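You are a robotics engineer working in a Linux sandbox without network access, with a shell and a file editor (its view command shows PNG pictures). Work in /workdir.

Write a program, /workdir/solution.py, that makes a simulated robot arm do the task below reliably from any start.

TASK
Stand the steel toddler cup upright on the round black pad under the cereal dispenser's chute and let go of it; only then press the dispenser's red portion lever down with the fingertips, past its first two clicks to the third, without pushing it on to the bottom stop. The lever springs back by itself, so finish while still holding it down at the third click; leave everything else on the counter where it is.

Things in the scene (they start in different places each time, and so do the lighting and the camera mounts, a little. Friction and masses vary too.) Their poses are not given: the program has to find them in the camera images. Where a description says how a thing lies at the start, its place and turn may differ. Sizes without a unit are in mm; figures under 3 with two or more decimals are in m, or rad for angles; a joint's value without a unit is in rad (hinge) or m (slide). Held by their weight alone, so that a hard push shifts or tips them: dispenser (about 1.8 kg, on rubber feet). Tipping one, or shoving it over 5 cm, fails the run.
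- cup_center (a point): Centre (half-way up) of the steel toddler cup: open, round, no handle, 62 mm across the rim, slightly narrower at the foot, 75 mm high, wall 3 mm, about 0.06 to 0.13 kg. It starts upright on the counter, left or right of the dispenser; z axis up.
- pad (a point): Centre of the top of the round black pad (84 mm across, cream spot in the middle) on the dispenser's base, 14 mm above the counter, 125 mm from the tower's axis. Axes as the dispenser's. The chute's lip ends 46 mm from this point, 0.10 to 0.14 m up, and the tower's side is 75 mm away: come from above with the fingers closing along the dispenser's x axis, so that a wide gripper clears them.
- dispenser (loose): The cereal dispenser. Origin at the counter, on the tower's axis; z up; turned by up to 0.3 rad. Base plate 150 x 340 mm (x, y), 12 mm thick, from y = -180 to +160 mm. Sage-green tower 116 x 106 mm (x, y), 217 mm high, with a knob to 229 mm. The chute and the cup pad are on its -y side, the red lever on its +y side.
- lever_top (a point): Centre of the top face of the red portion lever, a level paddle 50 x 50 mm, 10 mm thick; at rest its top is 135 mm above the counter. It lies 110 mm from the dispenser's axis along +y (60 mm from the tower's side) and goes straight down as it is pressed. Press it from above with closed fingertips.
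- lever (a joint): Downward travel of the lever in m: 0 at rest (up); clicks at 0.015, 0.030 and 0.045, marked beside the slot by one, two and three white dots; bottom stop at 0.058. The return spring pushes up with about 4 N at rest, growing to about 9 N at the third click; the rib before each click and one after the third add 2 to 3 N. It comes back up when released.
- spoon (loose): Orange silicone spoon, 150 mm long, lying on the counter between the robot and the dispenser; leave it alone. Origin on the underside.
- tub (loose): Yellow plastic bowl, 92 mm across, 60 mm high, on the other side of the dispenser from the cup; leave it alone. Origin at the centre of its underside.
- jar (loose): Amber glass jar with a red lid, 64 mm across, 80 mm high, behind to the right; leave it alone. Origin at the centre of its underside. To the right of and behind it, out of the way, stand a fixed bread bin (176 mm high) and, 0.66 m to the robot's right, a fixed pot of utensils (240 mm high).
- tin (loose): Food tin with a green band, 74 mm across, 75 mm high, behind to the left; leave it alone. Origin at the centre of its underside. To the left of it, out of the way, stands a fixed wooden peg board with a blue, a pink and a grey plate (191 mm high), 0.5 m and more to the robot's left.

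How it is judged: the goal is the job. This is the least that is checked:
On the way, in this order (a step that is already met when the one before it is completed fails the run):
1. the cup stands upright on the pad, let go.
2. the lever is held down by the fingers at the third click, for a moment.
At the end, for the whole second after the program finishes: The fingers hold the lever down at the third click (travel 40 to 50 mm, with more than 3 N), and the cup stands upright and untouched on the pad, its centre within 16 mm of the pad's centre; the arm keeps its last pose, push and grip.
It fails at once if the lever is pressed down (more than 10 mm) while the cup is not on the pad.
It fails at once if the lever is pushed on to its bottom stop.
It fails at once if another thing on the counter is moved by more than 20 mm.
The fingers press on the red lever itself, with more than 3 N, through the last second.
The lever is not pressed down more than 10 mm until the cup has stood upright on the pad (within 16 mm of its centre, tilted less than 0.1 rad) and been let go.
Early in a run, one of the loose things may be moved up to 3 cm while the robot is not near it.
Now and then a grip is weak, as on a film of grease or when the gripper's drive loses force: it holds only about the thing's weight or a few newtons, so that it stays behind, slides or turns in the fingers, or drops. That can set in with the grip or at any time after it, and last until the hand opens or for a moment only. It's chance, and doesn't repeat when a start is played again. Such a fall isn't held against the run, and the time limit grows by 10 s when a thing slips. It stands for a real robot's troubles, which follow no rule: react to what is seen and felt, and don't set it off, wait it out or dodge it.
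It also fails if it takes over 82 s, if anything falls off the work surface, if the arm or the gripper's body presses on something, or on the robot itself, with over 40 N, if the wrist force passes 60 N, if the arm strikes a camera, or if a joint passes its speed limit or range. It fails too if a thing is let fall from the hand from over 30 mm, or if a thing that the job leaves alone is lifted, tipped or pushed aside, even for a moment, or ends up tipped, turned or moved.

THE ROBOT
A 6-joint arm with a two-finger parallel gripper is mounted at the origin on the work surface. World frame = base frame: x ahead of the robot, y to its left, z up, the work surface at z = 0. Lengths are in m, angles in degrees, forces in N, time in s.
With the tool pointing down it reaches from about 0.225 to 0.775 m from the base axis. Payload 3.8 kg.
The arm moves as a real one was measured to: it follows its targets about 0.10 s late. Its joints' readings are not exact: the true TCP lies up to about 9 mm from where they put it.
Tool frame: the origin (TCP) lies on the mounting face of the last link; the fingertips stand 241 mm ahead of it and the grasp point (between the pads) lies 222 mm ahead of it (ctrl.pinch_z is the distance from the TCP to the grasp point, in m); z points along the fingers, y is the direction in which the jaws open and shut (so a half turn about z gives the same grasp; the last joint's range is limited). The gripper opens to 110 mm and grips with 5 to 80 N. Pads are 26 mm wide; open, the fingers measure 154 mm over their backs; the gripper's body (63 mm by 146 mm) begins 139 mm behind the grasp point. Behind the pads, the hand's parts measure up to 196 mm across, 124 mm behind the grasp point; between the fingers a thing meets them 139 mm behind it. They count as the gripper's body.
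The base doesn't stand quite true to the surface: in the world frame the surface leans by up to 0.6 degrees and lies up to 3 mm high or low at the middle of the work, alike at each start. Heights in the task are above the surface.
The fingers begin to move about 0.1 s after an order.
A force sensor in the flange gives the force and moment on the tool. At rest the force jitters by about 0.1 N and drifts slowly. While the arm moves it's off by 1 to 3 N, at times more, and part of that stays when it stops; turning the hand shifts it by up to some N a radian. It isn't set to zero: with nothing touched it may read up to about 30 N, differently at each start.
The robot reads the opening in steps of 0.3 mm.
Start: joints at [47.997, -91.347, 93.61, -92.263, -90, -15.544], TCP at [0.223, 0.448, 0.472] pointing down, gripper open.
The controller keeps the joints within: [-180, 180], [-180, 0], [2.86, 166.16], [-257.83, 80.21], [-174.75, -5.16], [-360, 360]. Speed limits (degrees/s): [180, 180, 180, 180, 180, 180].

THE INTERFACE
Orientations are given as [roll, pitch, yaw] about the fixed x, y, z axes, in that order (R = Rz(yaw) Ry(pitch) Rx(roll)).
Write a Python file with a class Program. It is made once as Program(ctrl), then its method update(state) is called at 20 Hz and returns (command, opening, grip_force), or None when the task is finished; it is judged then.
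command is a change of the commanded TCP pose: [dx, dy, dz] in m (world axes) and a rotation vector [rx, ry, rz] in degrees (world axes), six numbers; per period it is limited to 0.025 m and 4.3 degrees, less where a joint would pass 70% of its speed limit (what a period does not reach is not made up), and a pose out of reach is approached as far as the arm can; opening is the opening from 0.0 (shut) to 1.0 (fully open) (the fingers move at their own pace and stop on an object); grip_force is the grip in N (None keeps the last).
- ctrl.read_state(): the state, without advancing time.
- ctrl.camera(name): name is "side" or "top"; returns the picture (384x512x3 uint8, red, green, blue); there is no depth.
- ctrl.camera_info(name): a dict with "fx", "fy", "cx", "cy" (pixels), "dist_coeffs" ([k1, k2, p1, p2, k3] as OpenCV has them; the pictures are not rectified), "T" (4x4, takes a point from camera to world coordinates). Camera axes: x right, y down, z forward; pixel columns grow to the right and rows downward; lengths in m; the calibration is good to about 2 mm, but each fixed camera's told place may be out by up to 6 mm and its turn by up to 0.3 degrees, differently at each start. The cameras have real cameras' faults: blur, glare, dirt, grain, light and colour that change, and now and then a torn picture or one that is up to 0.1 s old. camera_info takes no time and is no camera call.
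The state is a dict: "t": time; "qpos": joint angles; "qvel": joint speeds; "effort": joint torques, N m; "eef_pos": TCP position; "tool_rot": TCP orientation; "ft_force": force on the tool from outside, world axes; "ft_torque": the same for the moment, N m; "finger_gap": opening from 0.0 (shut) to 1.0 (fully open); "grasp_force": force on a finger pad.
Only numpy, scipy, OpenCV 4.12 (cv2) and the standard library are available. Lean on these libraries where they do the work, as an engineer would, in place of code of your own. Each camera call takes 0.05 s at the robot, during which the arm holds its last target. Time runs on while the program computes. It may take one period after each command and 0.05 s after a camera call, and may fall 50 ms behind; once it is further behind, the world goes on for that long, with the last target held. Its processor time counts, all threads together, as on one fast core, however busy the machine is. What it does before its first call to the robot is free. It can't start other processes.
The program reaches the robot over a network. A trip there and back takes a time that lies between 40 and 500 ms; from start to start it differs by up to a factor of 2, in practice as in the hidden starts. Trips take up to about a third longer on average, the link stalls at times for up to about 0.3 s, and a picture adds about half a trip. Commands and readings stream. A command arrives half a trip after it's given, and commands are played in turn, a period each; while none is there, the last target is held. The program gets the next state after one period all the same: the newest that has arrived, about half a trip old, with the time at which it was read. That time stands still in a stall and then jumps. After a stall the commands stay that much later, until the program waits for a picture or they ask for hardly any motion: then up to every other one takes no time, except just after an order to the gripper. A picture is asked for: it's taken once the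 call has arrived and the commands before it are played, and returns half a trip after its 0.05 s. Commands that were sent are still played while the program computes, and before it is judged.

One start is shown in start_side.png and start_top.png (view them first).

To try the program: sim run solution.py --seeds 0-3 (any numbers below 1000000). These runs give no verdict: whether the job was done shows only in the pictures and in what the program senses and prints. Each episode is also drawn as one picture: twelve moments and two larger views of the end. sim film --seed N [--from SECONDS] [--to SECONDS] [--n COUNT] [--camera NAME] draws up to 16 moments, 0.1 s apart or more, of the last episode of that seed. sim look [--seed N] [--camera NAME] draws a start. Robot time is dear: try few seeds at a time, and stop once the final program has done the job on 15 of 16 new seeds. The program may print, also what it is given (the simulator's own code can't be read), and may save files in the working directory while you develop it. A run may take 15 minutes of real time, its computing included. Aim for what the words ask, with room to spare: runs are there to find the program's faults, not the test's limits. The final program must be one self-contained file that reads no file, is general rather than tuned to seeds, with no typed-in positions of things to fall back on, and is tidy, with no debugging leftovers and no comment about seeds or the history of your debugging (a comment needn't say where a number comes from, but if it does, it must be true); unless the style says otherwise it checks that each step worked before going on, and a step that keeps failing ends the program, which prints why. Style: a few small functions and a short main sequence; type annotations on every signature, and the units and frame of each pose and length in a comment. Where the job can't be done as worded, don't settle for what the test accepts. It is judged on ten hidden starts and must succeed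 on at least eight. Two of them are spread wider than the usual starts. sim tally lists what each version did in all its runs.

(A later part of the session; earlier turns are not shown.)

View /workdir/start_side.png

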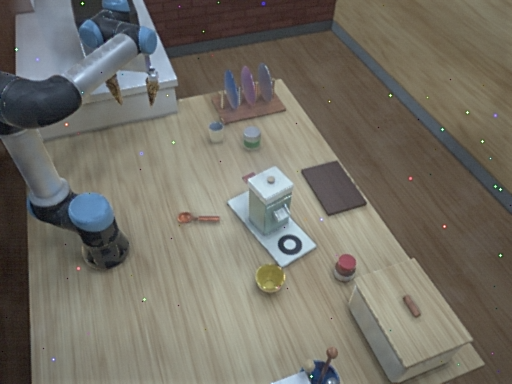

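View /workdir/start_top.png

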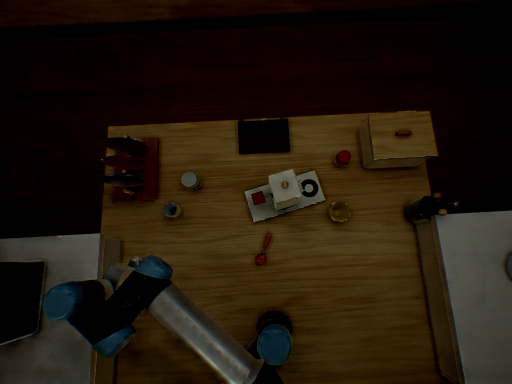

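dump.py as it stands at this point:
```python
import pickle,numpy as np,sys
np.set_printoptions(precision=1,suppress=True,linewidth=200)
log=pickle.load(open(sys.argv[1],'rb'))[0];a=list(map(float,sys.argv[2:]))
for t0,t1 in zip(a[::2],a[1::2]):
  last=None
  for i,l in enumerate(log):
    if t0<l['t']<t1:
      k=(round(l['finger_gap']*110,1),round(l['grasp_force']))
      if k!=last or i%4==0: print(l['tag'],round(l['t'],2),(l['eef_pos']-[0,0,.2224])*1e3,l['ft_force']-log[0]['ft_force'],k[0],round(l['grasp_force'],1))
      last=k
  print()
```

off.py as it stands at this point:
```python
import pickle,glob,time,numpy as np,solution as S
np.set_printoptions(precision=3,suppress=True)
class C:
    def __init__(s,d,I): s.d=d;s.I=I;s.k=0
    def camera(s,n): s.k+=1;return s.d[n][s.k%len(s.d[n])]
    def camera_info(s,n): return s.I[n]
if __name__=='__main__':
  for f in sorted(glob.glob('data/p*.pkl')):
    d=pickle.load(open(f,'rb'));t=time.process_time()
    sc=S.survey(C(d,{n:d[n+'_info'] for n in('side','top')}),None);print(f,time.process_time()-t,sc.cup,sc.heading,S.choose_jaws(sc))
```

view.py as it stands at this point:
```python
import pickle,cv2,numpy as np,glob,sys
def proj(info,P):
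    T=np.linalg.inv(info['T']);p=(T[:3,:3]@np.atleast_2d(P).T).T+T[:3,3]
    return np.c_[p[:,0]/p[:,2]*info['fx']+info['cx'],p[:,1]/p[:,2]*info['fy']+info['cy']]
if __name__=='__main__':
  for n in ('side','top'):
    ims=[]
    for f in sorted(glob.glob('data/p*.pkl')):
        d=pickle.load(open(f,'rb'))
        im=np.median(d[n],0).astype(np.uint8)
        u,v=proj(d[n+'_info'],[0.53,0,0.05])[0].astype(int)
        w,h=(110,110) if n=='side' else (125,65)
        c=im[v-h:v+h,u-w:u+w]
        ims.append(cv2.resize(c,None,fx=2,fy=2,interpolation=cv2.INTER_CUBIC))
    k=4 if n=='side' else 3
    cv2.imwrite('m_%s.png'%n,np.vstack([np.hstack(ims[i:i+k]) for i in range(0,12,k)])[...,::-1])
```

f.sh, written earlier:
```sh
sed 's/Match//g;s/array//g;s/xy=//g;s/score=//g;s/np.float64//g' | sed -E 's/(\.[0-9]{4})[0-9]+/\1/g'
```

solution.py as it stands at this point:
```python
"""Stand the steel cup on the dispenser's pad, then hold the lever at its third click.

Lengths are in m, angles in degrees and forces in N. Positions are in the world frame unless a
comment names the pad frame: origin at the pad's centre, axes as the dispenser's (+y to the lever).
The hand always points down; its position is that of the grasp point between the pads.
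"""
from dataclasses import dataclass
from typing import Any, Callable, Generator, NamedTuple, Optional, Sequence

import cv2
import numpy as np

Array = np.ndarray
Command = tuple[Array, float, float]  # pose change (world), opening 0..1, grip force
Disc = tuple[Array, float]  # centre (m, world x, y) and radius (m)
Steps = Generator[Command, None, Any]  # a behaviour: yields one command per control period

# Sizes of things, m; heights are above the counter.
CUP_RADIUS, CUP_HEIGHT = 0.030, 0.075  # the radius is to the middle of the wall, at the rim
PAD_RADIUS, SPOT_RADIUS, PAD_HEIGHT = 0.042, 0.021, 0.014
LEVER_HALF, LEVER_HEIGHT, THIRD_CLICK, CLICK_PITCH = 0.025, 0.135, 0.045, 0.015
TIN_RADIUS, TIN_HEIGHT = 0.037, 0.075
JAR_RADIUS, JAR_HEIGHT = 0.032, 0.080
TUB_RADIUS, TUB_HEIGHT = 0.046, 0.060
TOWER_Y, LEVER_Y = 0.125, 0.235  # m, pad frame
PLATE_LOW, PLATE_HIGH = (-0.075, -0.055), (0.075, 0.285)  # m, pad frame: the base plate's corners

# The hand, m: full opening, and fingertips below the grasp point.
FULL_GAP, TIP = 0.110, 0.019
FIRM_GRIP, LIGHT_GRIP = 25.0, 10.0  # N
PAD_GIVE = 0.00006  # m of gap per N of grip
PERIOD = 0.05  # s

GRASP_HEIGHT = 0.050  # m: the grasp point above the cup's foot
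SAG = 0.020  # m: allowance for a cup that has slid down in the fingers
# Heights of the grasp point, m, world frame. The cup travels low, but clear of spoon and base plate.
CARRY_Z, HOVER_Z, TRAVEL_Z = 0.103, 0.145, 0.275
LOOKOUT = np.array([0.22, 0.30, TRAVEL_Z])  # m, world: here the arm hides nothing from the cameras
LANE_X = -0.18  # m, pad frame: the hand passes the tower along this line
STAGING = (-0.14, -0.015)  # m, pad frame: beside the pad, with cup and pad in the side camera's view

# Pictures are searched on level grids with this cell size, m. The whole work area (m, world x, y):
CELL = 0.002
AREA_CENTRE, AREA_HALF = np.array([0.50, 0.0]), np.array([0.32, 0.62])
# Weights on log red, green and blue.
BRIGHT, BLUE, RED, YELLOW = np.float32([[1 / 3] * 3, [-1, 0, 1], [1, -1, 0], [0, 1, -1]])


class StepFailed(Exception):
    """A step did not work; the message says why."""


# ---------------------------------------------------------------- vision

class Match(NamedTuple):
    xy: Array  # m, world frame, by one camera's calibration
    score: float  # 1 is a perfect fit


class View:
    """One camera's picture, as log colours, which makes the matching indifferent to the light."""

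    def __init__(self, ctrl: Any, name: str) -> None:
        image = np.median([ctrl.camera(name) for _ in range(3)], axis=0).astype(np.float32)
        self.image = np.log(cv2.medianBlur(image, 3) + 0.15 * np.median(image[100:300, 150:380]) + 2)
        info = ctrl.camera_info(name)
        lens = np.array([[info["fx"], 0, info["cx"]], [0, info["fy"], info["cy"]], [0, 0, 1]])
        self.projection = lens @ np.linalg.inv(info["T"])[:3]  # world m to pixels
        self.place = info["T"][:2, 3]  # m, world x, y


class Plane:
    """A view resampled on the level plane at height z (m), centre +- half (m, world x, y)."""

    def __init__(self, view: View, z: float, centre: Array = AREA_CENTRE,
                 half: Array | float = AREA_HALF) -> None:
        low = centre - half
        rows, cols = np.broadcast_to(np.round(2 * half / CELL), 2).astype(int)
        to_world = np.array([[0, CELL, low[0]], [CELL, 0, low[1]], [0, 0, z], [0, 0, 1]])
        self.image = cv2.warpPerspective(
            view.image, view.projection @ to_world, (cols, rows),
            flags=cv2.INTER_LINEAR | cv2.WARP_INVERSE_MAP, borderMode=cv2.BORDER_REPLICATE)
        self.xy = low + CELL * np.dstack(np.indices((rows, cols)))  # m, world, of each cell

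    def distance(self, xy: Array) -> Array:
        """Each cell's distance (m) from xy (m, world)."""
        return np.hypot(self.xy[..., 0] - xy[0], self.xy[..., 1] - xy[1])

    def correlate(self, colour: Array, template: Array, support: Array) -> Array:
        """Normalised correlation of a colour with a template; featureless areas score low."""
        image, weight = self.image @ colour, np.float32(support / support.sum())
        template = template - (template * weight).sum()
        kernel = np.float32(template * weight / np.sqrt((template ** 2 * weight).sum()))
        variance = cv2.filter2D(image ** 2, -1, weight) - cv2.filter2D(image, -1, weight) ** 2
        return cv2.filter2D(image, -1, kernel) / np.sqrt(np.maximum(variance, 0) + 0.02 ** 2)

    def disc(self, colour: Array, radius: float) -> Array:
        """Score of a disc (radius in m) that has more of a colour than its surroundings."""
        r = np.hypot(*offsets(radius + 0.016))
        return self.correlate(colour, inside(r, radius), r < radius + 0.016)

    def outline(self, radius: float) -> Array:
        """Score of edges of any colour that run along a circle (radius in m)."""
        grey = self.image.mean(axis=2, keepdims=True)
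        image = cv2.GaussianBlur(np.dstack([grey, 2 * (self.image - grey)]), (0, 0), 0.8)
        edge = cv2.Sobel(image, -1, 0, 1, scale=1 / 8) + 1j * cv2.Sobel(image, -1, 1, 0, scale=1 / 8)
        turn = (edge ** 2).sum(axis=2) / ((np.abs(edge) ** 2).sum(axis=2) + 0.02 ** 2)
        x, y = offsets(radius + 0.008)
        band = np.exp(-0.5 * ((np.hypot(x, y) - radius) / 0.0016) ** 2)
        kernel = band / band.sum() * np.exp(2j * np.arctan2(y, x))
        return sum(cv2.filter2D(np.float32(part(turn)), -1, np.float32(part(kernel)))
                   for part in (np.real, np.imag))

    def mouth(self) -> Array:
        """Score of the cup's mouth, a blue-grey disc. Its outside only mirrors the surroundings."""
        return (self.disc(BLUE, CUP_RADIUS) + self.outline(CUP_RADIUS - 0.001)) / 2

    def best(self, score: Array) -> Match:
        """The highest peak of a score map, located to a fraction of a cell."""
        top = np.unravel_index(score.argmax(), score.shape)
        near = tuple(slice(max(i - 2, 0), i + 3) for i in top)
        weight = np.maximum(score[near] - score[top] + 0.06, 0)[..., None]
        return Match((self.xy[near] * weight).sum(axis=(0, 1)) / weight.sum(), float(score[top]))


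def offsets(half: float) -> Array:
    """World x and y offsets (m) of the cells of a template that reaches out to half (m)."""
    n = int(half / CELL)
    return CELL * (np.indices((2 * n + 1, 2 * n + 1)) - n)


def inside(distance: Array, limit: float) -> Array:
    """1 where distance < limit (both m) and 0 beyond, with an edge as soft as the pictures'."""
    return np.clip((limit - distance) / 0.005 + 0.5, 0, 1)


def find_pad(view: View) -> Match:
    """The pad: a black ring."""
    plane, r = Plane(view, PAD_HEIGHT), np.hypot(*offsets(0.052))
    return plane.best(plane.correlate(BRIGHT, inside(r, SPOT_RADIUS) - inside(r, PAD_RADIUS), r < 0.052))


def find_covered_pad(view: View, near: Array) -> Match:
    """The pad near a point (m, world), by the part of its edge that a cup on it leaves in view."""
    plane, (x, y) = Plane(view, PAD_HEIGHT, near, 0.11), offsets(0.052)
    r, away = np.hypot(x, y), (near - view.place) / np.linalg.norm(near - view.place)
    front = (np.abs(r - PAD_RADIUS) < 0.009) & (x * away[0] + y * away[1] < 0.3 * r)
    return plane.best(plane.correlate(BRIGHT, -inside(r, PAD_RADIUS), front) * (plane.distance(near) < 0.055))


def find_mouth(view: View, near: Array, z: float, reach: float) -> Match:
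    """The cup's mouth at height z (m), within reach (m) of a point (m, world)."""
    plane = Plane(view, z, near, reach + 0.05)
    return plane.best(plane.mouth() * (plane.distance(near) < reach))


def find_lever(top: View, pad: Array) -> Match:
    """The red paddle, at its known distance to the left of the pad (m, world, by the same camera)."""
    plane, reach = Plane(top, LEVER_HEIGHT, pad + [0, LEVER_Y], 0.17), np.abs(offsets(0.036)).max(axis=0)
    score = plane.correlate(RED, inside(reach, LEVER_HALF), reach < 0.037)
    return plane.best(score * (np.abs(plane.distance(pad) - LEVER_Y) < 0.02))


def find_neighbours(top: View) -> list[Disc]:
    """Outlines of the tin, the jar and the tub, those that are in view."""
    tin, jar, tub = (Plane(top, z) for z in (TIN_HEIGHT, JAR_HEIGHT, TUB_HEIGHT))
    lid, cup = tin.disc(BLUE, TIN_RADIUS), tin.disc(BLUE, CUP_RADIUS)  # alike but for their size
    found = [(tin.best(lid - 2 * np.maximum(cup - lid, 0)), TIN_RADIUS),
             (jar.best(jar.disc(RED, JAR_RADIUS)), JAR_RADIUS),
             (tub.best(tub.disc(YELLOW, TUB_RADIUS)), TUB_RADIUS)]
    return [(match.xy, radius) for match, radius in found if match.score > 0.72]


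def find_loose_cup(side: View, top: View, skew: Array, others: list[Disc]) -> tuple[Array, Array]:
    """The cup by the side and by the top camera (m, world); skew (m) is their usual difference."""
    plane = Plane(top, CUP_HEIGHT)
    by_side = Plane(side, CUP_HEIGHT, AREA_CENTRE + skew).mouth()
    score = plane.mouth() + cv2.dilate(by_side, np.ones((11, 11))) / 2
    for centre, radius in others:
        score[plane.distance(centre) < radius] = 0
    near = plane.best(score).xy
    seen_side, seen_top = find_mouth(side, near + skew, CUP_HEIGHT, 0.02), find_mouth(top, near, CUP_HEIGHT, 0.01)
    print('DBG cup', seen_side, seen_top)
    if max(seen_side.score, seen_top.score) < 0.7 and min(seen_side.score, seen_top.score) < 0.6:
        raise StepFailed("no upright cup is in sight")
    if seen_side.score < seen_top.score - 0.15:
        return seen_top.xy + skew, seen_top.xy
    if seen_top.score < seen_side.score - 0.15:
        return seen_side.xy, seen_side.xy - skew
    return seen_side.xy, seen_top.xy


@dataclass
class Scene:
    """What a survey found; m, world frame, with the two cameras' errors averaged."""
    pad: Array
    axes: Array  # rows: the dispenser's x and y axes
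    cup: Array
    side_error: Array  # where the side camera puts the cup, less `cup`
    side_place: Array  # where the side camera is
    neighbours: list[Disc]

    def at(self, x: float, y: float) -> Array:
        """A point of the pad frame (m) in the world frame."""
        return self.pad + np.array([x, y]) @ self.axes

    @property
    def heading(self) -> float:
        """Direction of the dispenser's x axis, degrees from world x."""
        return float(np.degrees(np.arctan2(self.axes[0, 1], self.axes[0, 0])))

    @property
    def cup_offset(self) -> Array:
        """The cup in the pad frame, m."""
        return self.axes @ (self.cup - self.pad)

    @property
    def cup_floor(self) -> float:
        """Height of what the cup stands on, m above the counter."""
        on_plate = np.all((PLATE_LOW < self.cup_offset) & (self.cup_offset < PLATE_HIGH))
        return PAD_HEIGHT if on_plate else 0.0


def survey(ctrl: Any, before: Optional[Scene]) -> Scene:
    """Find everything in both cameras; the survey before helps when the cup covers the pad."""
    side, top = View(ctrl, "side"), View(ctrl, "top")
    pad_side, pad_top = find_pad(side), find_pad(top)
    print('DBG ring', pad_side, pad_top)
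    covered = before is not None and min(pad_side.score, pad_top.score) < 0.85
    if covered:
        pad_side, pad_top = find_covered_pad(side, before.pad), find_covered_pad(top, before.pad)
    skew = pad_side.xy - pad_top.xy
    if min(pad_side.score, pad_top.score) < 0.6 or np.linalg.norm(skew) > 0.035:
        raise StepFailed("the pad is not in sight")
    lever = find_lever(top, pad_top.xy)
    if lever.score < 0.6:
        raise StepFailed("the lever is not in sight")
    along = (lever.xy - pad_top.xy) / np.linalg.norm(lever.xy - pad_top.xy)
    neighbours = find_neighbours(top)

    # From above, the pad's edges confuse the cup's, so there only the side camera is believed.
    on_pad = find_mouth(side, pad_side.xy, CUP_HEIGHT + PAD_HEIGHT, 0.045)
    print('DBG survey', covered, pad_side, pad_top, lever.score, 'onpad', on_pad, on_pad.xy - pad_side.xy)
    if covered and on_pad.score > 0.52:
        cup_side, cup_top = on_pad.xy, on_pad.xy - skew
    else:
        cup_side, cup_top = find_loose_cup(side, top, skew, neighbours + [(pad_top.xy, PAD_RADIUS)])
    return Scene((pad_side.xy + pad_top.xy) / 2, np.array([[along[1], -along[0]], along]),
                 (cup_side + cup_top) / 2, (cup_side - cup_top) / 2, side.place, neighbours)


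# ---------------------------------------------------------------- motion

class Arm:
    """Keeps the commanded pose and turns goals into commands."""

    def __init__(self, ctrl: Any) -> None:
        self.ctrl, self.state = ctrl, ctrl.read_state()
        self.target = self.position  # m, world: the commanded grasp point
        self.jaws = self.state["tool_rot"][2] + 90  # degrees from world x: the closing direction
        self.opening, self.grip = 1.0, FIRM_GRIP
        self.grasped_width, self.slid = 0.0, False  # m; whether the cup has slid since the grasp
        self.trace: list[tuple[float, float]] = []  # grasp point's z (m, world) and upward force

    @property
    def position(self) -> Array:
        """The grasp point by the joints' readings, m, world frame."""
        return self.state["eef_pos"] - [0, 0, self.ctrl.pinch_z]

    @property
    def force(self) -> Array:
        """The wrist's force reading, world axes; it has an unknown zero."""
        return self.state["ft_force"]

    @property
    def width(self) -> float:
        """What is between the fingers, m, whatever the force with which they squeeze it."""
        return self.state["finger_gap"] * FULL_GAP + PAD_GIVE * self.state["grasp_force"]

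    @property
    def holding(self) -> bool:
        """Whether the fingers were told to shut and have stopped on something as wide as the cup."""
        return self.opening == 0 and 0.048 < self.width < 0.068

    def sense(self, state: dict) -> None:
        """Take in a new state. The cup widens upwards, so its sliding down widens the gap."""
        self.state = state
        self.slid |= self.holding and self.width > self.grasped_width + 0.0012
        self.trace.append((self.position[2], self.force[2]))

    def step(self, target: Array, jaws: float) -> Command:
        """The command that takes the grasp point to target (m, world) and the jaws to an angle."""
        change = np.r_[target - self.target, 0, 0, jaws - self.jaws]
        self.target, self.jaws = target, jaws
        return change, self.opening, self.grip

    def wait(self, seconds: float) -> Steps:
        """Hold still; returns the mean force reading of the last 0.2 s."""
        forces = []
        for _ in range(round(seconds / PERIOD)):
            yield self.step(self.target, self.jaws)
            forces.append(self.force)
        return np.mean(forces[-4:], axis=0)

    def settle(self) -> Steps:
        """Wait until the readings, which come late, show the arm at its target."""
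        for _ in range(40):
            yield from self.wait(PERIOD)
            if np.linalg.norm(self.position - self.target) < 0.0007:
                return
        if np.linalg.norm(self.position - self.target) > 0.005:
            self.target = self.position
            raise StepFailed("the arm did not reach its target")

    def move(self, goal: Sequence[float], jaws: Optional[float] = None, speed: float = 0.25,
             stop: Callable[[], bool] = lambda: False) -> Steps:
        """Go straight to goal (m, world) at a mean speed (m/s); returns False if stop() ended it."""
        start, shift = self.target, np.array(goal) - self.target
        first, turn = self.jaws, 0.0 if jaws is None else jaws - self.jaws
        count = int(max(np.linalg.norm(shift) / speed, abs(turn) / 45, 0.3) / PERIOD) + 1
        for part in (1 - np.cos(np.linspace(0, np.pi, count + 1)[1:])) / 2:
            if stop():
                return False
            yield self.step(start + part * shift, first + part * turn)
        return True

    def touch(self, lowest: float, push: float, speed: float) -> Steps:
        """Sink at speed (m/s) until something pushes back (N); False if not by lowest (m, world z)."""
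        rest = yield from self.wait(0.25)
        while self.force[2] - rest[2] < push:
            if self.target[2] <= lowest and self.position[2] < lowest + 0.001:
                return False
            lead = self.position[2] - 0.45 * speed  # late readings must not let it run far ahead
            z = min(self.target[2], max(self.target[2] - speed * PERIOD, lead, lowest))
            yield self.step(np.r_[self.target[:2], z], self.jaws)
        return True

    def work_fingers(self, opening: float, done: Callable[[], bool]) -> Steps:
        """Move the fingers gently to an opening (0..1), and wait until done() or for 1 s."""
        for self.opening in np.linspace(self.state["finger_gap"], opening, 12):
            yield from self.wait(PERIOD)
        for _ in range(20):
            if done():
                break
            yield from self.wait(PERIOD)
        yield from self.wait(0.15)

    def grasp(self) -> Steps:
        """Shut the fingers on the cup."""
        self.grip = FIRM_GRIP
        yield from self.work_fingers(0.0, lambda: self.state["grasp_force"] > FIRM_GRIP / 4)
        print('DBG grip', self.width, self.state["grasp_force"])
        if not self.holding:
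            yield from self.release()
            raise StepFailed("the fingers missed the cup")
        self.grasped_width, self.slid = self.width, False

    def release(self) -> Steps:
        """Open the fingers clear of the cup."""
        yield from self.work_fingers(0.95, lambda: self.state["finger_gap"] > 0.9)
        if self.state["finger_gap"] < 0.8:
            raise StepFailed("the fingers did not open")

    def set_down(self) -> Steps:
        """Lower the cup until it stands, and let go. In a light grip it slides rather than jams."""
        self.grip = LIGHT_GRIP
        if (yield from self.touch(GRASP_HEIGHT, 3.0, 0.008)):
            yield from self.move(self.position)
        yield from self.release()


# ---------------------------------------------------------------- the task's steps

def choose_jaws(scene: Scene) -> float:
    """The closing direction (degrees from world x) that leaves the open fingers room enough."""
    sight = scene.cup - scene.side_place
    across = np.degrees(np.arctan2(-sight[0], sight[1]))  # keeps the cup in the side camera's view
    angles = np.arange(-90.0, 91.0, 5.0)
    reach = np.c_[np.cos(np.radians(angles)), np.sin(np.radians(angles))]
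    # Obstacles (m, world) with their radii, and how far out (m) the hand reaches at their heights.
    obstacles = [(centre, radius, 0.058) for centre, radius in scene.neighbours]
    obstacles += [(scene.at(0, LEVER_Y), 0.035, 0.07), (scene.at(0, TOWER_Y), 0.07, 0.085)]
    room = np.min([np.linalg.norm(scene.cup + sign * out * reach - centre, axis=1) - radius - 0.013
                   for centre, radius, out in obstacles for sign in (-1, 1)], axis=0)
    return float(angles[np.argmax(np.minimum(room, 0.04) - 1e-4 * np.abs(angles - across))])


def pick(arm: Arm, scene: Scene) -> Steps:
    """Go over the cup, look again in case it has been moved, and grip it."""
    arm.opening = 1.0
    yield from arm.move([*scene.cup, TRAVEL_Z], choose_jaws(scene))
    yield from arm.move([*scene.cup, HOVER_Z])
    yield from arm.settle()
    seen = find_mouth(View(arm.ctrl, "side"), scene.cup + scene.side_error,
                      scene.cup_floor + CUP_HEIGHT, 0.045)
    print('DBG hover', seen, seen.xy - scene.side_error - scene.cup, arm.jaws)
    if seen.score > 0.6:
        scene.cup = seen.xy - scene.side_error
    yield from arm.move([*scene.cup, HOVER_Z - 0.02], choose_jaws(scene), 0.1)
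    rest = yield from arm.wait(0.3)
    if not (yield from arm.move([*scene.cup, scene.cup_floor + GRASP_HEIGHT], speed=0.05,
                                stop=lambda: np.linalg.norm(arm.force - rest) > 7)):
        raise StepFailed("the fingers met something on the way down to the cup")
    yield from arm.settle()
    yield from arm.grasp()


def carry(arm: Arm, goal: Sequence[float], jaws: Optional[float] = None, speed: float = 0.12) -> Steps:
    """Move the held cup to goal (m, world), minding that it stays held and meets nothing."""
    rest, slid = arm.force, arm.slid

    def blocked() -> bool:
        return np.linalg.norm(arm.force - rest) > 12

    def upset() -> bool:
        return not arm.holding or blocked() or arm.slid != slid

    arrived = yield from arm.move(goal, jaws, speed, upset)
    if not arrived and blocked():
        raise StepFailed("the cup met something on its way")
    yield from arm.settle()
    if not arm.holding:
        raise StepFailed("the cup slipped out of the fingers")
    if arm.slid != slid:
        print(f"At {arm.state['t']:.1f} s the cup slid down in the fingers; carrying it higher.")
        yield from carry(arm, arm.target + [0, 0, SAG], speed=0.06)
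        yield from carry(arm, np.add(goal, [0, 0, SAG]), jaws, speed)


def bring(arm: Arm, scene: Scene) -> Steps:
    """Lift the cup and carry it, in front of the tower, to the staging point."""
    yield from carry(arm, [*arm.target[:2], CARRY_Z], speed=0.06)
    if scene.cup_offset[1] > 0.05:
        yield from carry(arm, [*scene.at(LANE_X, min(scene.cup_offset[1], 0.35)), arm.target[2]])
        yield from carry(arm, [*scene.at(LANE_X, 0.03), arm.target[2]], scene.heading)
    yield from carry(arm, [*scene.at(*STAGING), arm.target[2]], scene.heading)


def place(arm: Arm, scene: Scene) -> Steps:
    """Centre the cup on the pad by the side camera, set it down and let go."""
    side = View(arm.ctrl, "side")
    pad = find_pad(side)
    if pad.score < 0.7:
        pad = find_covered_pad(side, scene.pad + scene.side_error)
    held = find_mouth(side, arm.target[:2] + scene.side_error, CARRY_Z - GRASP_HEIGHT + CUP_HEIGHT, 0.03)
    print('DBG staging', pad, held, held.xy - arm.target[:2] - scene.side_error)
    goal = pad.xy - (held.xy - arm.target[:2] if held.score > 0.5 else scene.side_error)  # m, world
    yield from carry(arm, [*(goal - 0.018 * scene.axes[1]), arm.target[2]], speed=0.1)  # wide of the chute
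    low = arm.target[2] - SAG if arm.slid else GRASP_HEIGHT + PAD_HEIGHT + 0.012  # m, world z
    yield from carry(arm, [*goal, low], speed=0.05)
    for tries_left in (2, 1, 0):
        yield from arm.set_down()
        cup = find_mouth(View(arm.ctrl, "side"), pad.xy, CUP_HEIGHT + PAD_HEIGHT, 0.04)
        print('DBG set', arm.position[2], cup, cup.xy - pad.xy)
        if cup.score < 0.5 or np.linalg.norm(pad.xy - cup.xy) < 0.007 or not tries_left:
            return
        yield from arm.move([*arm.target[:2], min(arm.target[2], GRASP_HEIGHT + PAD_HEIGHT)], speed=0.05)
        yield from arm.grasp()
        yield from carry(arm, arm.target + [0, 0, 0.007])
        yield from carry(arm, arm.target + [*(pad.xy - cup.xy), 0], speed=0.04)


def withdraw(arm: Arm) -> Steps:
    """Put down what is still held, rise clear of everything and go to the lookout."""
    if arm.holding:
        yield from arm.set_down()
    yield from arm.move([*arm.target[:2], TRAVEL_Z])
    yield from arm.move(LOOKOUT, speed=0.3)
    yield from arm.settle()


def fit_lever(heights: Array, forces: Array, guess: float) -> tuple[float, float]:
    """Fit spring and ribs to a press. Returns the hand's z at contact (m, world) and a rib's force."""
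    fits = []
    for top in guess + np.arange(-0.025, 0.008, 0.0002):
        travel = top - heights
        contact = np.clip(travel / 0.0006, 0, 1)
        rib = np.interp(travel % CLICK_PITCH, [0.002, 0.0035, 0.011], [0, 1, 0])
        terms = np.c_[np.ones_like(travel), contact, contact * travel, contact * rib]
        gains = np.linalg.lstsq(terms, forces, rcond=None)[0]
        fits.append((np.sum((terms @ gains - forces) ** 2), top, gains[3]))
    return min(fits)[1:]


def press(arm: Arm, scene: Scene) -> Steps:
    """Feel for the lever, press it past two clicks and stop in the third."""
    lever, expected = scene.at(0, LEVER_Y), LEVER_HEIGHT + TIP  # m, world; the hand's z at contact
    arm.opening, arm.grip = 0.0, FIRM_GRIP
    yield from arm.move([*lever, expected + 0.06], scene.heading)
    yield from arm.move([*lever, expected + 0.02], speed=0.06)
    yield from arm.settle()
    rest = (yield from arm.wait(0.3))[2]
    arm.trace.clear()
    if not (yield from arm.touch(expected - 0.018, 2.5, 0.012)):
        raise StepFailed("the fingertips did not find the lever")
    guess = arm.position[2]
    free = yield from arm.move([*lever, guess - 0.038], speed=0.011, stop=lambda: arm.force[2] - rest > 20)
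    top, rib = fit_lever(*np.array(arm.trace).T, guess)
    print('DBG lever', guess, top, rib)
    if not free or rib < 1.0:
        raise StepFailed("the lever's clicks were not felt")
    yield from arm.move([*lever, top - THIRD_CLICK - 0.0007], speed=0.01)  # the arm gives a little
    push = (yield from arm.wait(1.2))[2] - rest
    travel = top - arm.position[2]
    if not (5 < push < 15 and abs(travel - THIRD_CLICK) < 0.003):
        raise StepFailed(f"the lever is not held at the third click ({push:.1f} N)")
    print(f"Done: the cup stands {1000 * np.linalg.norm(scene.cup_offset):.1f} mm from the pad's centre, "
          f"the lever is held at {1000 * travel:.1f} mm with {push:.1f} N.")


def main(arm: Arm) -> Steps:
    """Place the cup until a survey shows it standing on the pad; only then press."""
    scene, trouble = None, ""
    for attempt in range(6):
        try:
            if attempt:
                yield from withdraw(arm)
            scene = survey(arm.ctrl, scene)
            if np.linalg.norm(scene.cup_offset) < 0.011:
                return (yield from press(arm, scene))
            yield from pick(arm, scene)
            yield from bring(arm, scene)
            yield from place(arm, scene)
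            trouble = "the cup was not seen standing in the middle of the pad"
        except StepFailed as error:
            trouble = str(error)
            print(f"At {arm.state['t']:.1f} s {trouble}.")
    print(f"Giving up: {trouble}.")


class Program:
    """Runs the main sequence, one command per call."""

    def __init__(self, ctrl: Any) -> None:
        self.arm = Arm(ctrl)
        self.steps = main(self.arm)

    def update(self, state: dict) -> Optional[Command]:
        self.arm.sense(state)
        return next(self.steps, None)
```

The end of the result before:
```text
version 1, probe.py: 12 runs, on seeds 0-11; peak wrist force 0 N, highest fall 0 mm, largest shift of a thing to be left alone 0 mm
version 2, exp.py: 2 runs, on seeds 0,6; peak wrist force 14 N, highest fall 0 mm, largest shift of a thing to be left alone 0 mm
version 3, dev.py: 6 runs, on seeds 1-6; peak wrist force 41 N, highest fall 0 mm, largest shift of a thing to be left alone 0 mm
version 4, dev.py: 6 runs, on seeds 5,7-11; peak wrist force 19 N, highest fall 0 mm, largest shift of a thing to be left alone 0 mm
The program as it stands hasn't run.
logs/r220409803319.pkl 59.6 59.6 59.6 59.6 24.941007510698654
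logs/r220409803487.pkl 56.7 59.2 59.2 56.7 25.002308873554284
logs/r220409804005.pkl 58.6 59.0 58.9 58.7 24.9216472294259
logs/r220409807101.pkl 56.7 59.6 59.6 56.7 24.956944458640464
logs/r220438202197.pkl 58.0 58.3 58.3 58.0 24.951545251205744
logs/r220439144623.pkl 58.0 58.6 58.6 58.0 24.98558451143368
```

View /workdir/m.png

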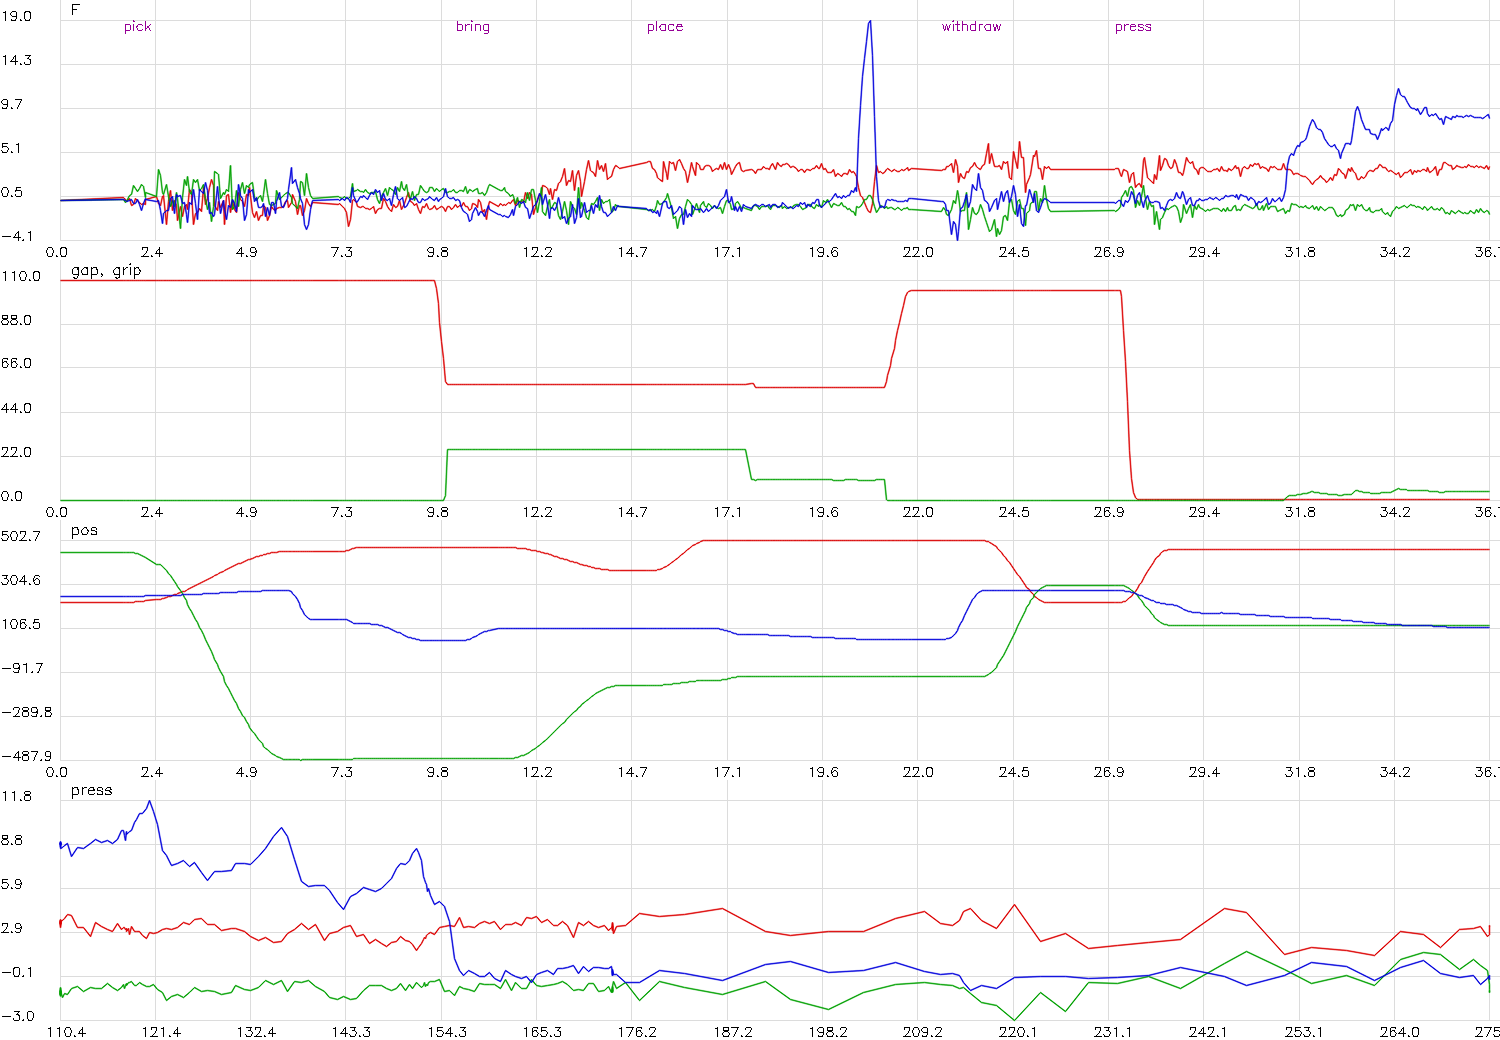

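```bash
cd /workdir; python3 - <<'E'
s=open('solution.py').read()
a=s.index('def place(');b=s.index('def withdraw(')
s=s[:a]+'''def aim(arm: Arm, scene: Scene) -> Steps:
    """Compare the held cup with the pad in the side camera.

    Returns the pad by that camera and where the hand puts the cup on it (both m, world x, y).
    """
    side, hand = View(arm.ctrl, "side"), arm.target[:2]
    pad = find_pad(side)
    if pad.score < 0.7:
        pad = find_covered_pad(side, scene.pad + scene.side_error)
    if pad.score < 0.6:
        raise StepFailed("the pad is not in sight")
    scene.pad = pad.xy - scene.side_error
    held = find_mouth(side, hand + scene.side_error, CARRY_Z - GRASP_HEIGHT + CUP_HEIGHT, 0.045)
    offset = held.xy - hand - scene.side_error
    print('DBG staging', pad, held, offset)
    if arm.slid or held.score < 0.5:
        return pad.xy, scene.pad
    if offset @ unit(side.place - hand) > 0.017:  # a lower cup appears nearer to the camera
        arm.slid = True
        yield from lift_slid_cup(arm)
        return pad.xy, scene.pad
    return pad.xy, scene.pad - offset


def place(arm: Arm, scene: Scene) -> Steps:
    """Set the cup down on the pad and let go; shift it if it is then seen off centre."""
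    pad, goal = yield from aim(arm, scene)
    yield from carry(arm, [*(goal - 0.018 * scene.axes[1]), arm.target[2]], speed=0.1)  # wide of the chute
    arm.grip = LIGHT_GRIP
    low = arm.target[2] - SAG if arm.slid else GRASP_HEIGHT + PAD_HEIGHT + 0.012  # m, world z
    yield from carry(arm, [*goal, low], speed=0.04)
    for tries_left in (2, 1, 0):
        yield from arm.set_down()
        cup = find_mouth(View(arm.ctrl, "side"), pad, CUP_HEIGHT + PAD_HEIGHT, 0.04)
        print('DBG set', arm.position[2], cup, cup.xy - pad)
        if cup.score < 0.5 or np.linalg.norm(pad - cup.xy) < 0.007 or not tries_left:
            return
        yield from arm.move([*arm.target[:2], GRASP_HEIGHT + PAD_HEIGHT], speed=0.05)
        yield from arm.grasp()
        yield from carry(arm, arm.target + [0, 0, 0.007])
        yield from carry(arm, arm.target + [*(pad - cup.xy), 0], speed=0.04)


'''+s[b:]
s=s.replace('''        print(f"At {arm.state['t']:.1f} s the cup slid down in the fingers; carrying it higher.")
        yield from carry(arm, arm.target + [0, 0, SAG], speed=0.06)
        yield from carry(arm, np.add(goal, [0, 0, SAG]), jaws, speed)
''','''        yield from lift_slid_cup(arm)
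        yield from carry(arm, np.add(goal, [0, 0, SAG]), jaws, speed)


def lift_slid_cup(arm: Arm) -> Steps:
    """Win back the clearance under a cup that has slid down in the fingers."""
    print(f"At {arm.state['t']:.1f} s the cup hangs low in the fingers; carrying it higher.")
    yield from carry(arm, arm.target + [0, 0, SAG], speed=0.06)
''')
s=s.replace('''def offsets(''','''def unit(vector: Array) -> Array:
    """The vector scaled to length 1."""
    return vector / np.linalg.norm(vector)


def offsets(''')
s=s.replace("(near - view.place) / np.linalg.norm(near - view.place)","unit(near - view.place)").replace("(lever.xy - pad_top.xy) / np.linalg.norm(lever.xy - pad_top.xy)","unit(lever.xy - pad_top.xy)")
s=s.replace('''    arm.opening = 1.0
    yield from arm.move([*scene.cup, TRAVEL_Z]''','''    arm.opening = 1.0
    yield from arm.move([*arm.target[:2], TRAVEL_Z])
    yield from arm.move([*scene.cup, TRAVEL_Z]''')
s=s.replace('''    yield from arm.move([*lever, expected + 0.06], scene.heading)
''','''    yield from arm.move([*scene.at(-0.1, LEVER_Y), expected + 0.09], scene.heading)
    yield from arm.move([*lever, expected + 0.05], speed=0.15)
''')
s=s.replace("        self.slid |= self.holding and self.width > self.grasped_width + 0.0012\n","""        self.least_width = min(self.least_width, self.width)
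        self.slid |= self.holding and self.width > self.least_width + 0.0015
""").replace("self.grasped_width, self.slid = 0.0, False  # m; whether the cup has slid since the grasp","self.least_width, self.slid = 0.0, False  # since the grasp: m; whether the cup has slid").replace("self.grasped_width","self.least_width")
open('solution.py','w').write(s)
E
cat > inject.txt <<'E'
_W=Program
class Program(_W):
    t0=None
    def update(s,st):
        r=_W.update(s,st);a=s.p.arm
        if r is None: return r
        z=st['eef_pos'][2]-.2224
        if MODE=='drop':
            if s.t0 is None and s.tag()=='bring' and z>.1 and abs(st['eef_pos'][1]-YDROP)<.02: s.t0=st['t']
            if s.t0 and st['t']<s.t0+.4: r=(r[0],.6,r[2])
        if MODE=='slide':
            if s.t0 is None and s.tag()=='bring':
                if a.target[2]>.05+DZ: s.t0=st['t']
                else: r=(r[0],.57,r[2])
        return r
E
(cat solution.py wrap.txt; echo "MODE='drop';YDROP=0.15"; cat inject.txt) > t_drop.py
(cat solution.py wrap.txt; echo "MODE='slide';DZ=0.028"; cat inject.txt) > t_slide.py
rm logs/*; (sim run t_drop.py --seeds 12,13; sim run t_slide.py --seeds 14,15) | sh f.sh | grep -v -e 'DBG ring' -e 'survey False' -e printed
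```

```text
seed 12: ran (58.78 s, 0.91 s of it while the program computed)
  peaks (forces smoothed over 0.04 s; joint_speed as a share of its limit): {'wrist_N': 11.01, 'joint_speed': 0.42}
    LOG /workdir/logs/r220734149483.pkl
    DBG cup (([0.4263, 0.4818]), 0.8691) (([0.4343, 0.4848]), 0.8459)
    DBG hover (([0.426 , 0.4805]), 0.8332) [-0.0003 -0.0013] -10.0
    DBG grip 0.0582 24.9621
    At 13.4 s the cup slipped out of the fingers.
    DBG cup (([0.3711, 0.1153]), 0.8754) (([0.3775, 0.1219]), 0.9014)
    DBG hover (([0.3717, 0.1155]), 0.8721) [0.0006 0.0002] -10.0
    DBG grip 0.0595 24.8617
    DBG staging (([ 0.5214, -0.1181]), 0.9149) (([ 0.3735, -0.1057]), 0.8455) [-0.0061  0.0028]
    DBG set 0.0668 (([ 0.5185, -0.109 ]), 0.6609) [-0.0029  0.0091]
    DBG grip 0.0595 24.9532
    DBG set 0.0638 (([ 0.524 , -0.1183]), 0.7032) [ 0.0026 -0.0001]
    DBG survey True (([ 0.5225, -0.1183]), 0.9558) (([ 0.527, -0.115]), 0.9361) 0.9045 onpad (([ 0.5253, -0.1212]), 0.7391) [ 0.0028 -0.0028]
    DBG lever 0.1569 0.1573 3.4757
    Done: the cup stands 4.0 mm from the pad's centre, the lever is held at 44.9 mm with 8.9 N.
seed 13: ran (26.82 s, 2.04 s of it while the program computed)
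  peaks (forces smoothed over 0.04 s; joint_speed as a share of its limit): {'wrist_N': 5.53, 'joint_speed': 0.36}
    LOG /workdir/logs/r220734150897.pkl
    DBG cup (([0.5267, 0.3162]), 0.9034) (([0.5389, 0.326 ]), 0.9280)
    DBG hover (([0.5268, 0.3162]), 0.8983) [ 0.0001 -0.    ] -15.0
    DBG grip 0.0595 24.9484
    At 11.8 s the cup hangs low in the fingers; carrying it higher.
    At 12.2 s the cup slipped out of the fingers.
    DBG cup (([0.384 , 0.1749]), 0.5449) (([0.4074, 0.1863]), 0.5736)
    At 14.3 s no upright cup is in sight.
    DBG cup (([0.3838, 0.1733]), 0.5444) (([0.4093, 0.1836]), 0.5780)
    At 16.6 s no upright cup is in sight.
    DBG cup (([0.3841, 0.1733]), 0.5349) (([0.4083, 0.184 ]), 0.6128)
    At 18.9 s no upright cup is in sight.
    DBG cup (([0.3843, 0.1743]), 0.5328) (([0.4098, 0.1835]), 0.5715)
    At 21.2 s no upright cup is in sight.
    DBG cup (([0.3841, 0.1738]), 0.5322) (([0.4066, 0.1884]), 0.6259)
    At 23.7 s no upright cup is in sight.
    Giving up: no upright cup is in sight.
seed 12 drawn, picture: /workdir/pics/film_28_12.png
seed 13 drawn, picture: /workdir/pics/film_28_13.png
2 run
seed 14: ran (45.96 s, 0.53 s of it while the program computed)
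  peaks (forces smoothed over 0.04 s; joint_speed as a share of its limit): {'wrist_N': 19.69, 'joint_speed': 0.34}
    LOG /workdir/logs/r220791317063.pkl
    DBG cup (([ 0.6021, -0.3229]), 0.8360) (([ 0.6038, -0.3151]), 0.8801)
    DBG hover (([ 0.5994, -0.3212]), 0.8095) [-0.0027  0.0018] -85.0
    DBG grip 0.0595 24.9732
    At 11.2 s the cup hangs low in the fingers; carrying it higher.
    DBG staging (([ 0.5462, -0.0579]), 0.8603) (([ 0.4292, -0.1085]), 0.4410) [ 0.0003 -0.0003]
    DBG set 0.0862 (([ 0.5395, -0.0482]), 0.6213) [-0.0067  0.0096]
    DBG grip 0.0576 24.8648
    DBG set 0.0639 (([ 0.5464, -0.0582]), 0.6858) [ 0.0002 -0.0003]
    DBG survey True (([ 0.5475, -0.0557]), 0.9172) (([ 0.5508, -0.049 ]), 0.9359) 0.9045 onpad (([ 0.5446, -0.0598]), 0.6150) [-0.003  -0.0041]
    DBG lever 0.1556 0.1558 3.3860
    Done: the cup stands 5.0 mm from the pad's centre, the lever is held at 45.0 mm with 8.5 N.
seed 15: ran (36.66 s, 0.53 s of it while the program computed)
  peaks (forces smoothed over 0.04 s; joint_speed as a share of its limit): {'wrist_N': 11.95, 'joint_speed': 0.38}
    LOG /workdir/logs/r220791321420.pkl
    DBG cup (([ 0.4354, -0.3788]), 0.9069) (([ 0.4379, -0.3742]), 0.9047)
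    DBG hover (([ 0.4225, -0.401 ]), 0.9135) [-0.0129 -0.0221] -25.0
    DBG grip 0.0582 25.0253
    At 10.1 s the cup hangs low in the fingers; carrying it higher.
    DBG staging (([ 0.5088, -0.1257]), 0.9363) (([ 0.3645, -0.1119]), 0.7868) [-0.0052 -0.0076]
    DBG set 0.0909 (([ 0.504 , -0.1239]), 0.7391) [-0.0048  0.0018]
    DBG survey True (([ 0.5091, -0.1255]), 0.9376) (([ 0.5116, -0.122 ]), 0.9060) 0.8874 onpad (([ 0.5035, -0.1246]), 0.6947) [-0.0056  0.0009]
    DBG lever 0.1571 0.1575 3.6641
    Done: the cup stands 5.7 mm from the pad's centre, the lever is held at 44.9 mm with 8.6 N.
seed 14 drawn, picture: /workdir/pics/film_30_14.png
seed 15 drawn, picture: /workdir/pics/film_30_15.png
2 run
```

```bash
cd /workdir; sim film --seed 13 --from 11.2 --to 13 --n 12; python3 dump.py logs/r220734150897.pkl 11 13; python3 - <<'E'
from off import *
import cv2
from view import proj
log,pics,I=pickle.load(open('logs/r220734150897.pkl','rb'));o=[]
for n in('side','top'):
    im=np.median(pics[-1][3][n],0);u,v=proj(I[n],[.39,.16,.03])[0].astype(int);c=im[v-45:v+45,u-45:u+45];o.append(cv2.resize(np.uint8(np.clip(c/np.percentile(c,99)*255,0,255)),None,fx=7,fy=7,interpolation=cv2.INTER_CUBIC))
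cv2.imwrite('m.png',np.hstack(o)[...,::-1])
E
```

View /workdir/m.png

View /workdir/pics/film_30_14.png

```text
picture: /workdir/pics/part_2_13.png
bring 11.04 [425.3 173.2 102.9] [ 0.1  0.  -1.5] 58.1 25.0
bring 11.19 [424.3 166.2 102.9] [ 1.3  0.2 -1.2] 58.1 25.0
bring 11.38 [421.9 147.9 102.9] [ 1.6 -0.3 -1.3] 58.1 25.0
bring 11.44 [421.  141.  102.9] [ 1.1  1.  -0.3] 59.7 3.2
bring 11.48 [420.3 135.7 103. ] [ 0.3  0.4 -0.2] 63.2 0.0
bring 11.53 [419.4 129.1 103. ] [0.4 0.4 0.3] 65.2 0.0
bring 11.59 [418.2 120.9 103. ] [ 0.2  0.5 -0.3] 65.8 0.0
bring 11.69 [416.2 105.8 103. ] [ 0.4 -1.2 -0.1] 66.1 0.0
bring 11.79 [414.8  95.9 103.1] [ 0.4 -1.4  0.6] 66.1 0.0
bring 11.84 [414.7  94.7 103. ] [ 0.4 -0.8  0.1] 64.5 0.0
bring 11.89 [414.6  94.3 103. ] [ 1.  -0.7 -0.2] 51.9 0.0
bring 11.94 [414.6  94.2 103. ] [ 0.8 -0.4  0.3] 33.9 0.0
bring 11.99 [414.5  94.2 103. ] [ 0.9 -0.5 -0.1] 14.5 0.0
bring 12.04 [414.5  94.2 103. ] [ 0.7 -0.7 -0.2] 5.2 0.0
bring 12.09 [414.5  94.2 103.1] [ 0.5 -0.5 -0.5] 1.9 0.0
bring 12.14 [414.5  94.2 104. ] [ 0.6 -0.5 -0.9] 0.6 0.0
bring 12.19 [414.5  94.2 105.5] [ 0.6 -0.3  0.9] 0.3 0.0
withdraw 12.38 [414.5  94.2 106.8] [ 0.4 -0.2 -0. ] 0.3 0.0
withdraw 12.59 [414.5  94.2 121.8] [ 0.2 -0.3 -3.3] 0.3 0.0
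withdraw 12.78 [415.1  94.2 179.5] [ 1.4  1.  -1. ] 0.3 0.0
withdraw 12.98 [414.9  94.2 247.4] [0.7 1.4 2.8] 0.3 0.0
```

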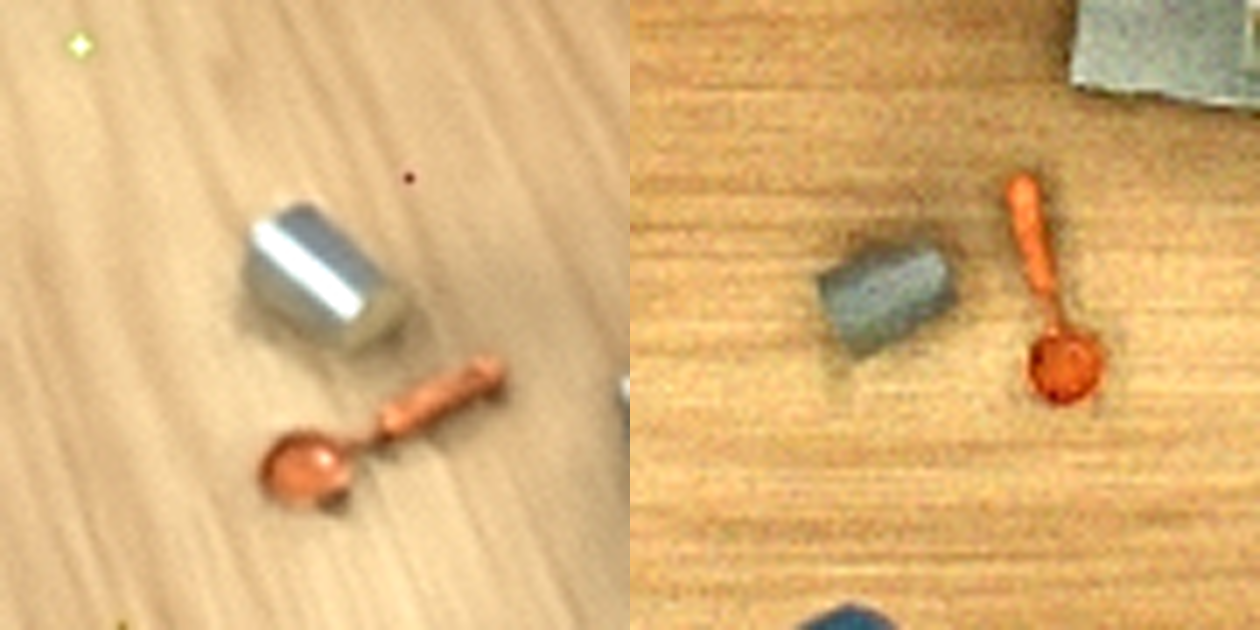

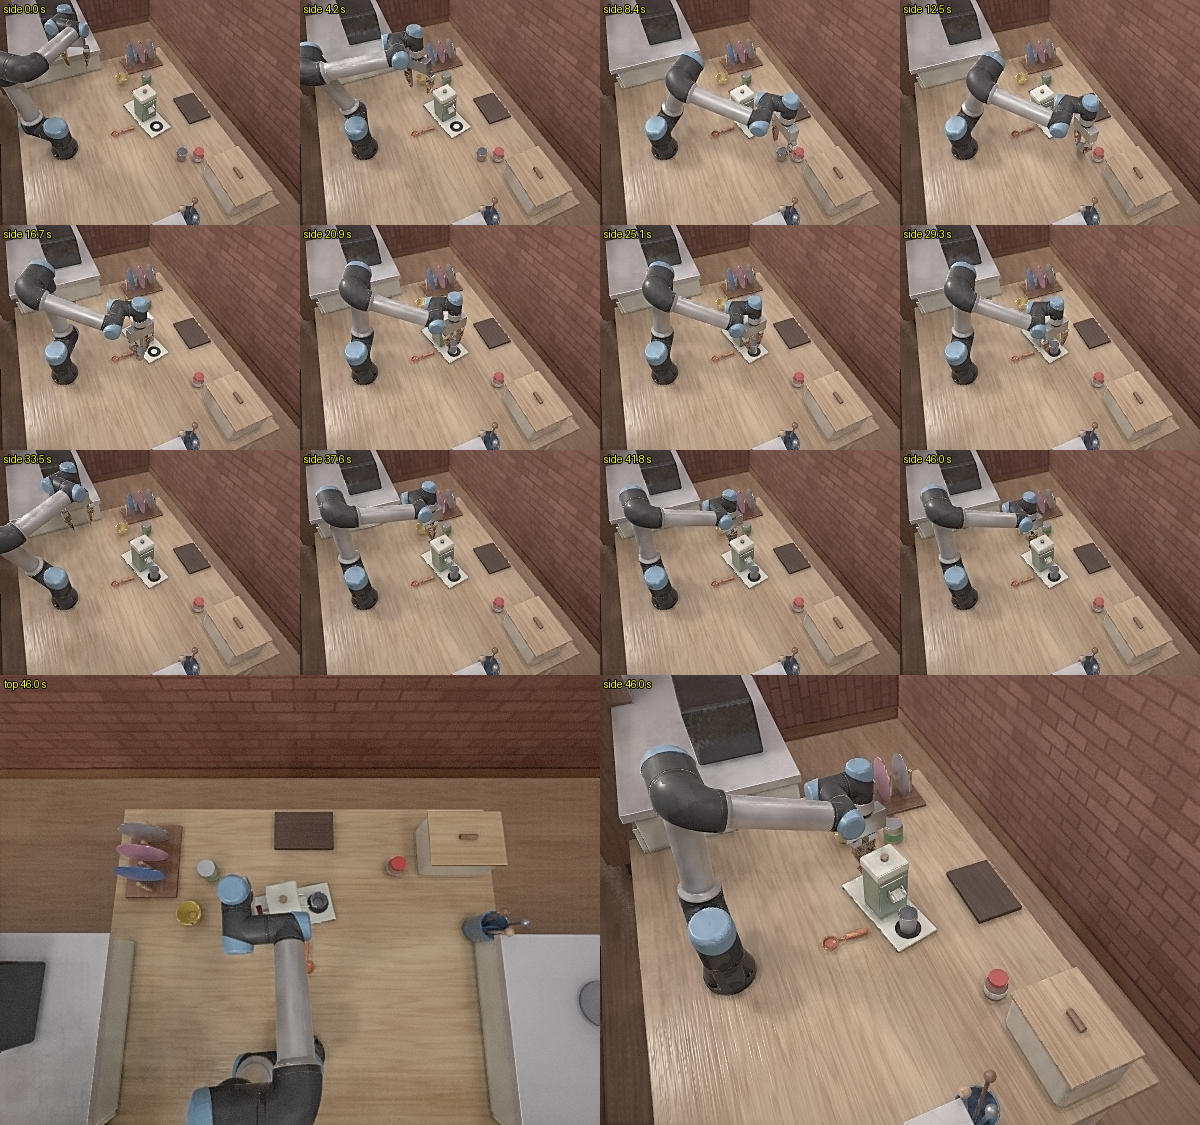

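```bash
cd /workdir; sim film --seed 13 --from 11.3 --to 12.1 --n 9; python3 -c "
import cv2,glob,os,numpy as np
f=max(glob.glob('pics/part_*_13.png'),key=os.path.getmtime);im=cv2.imread(f);print(im.shape)"; sim tally
```

View /workdir/pics/part_3_13.png

```text
picture: /workdir/pics/part_3_13.png
(900, 1200, 3)
version 1, probe.py: 12 runs, on seeds 0-11; peak wrist force 0 N, highest fall 0 mm, largest shift of a thing to be left alone 0 mm
version 2, exp.py: 2 runs, on seeds 0,6; peak wrist force 14 N, highest fall 0 mm, largest shift of a thing to be left alone 0 mm
version 3, dev.py: 6 runs, on seeds 1-6; peak wrist force 41 N, highest fall 0 mm, largest shift of a thing to be left alone 0 mm
version 4, dev.py: 6 runs, on seeds 5,7-11; peak wrist force 19 N, highest fall 0 mm, largest shift of a thing to be left alone 0 mm
version 5, t_drop.py: 2 runs, on seeds 12-13; peak wrist force 11 N, highest fall 33 mm, largest shift of a thing to be left alone 23 mm
version 6, t_slide.py: 2 runs, on seeds 14-15; peak wrist force 20 N, highest fall 0 mm, largest shift of a thing to be left alone 0 mm
The program as it stands hasn't run.
```

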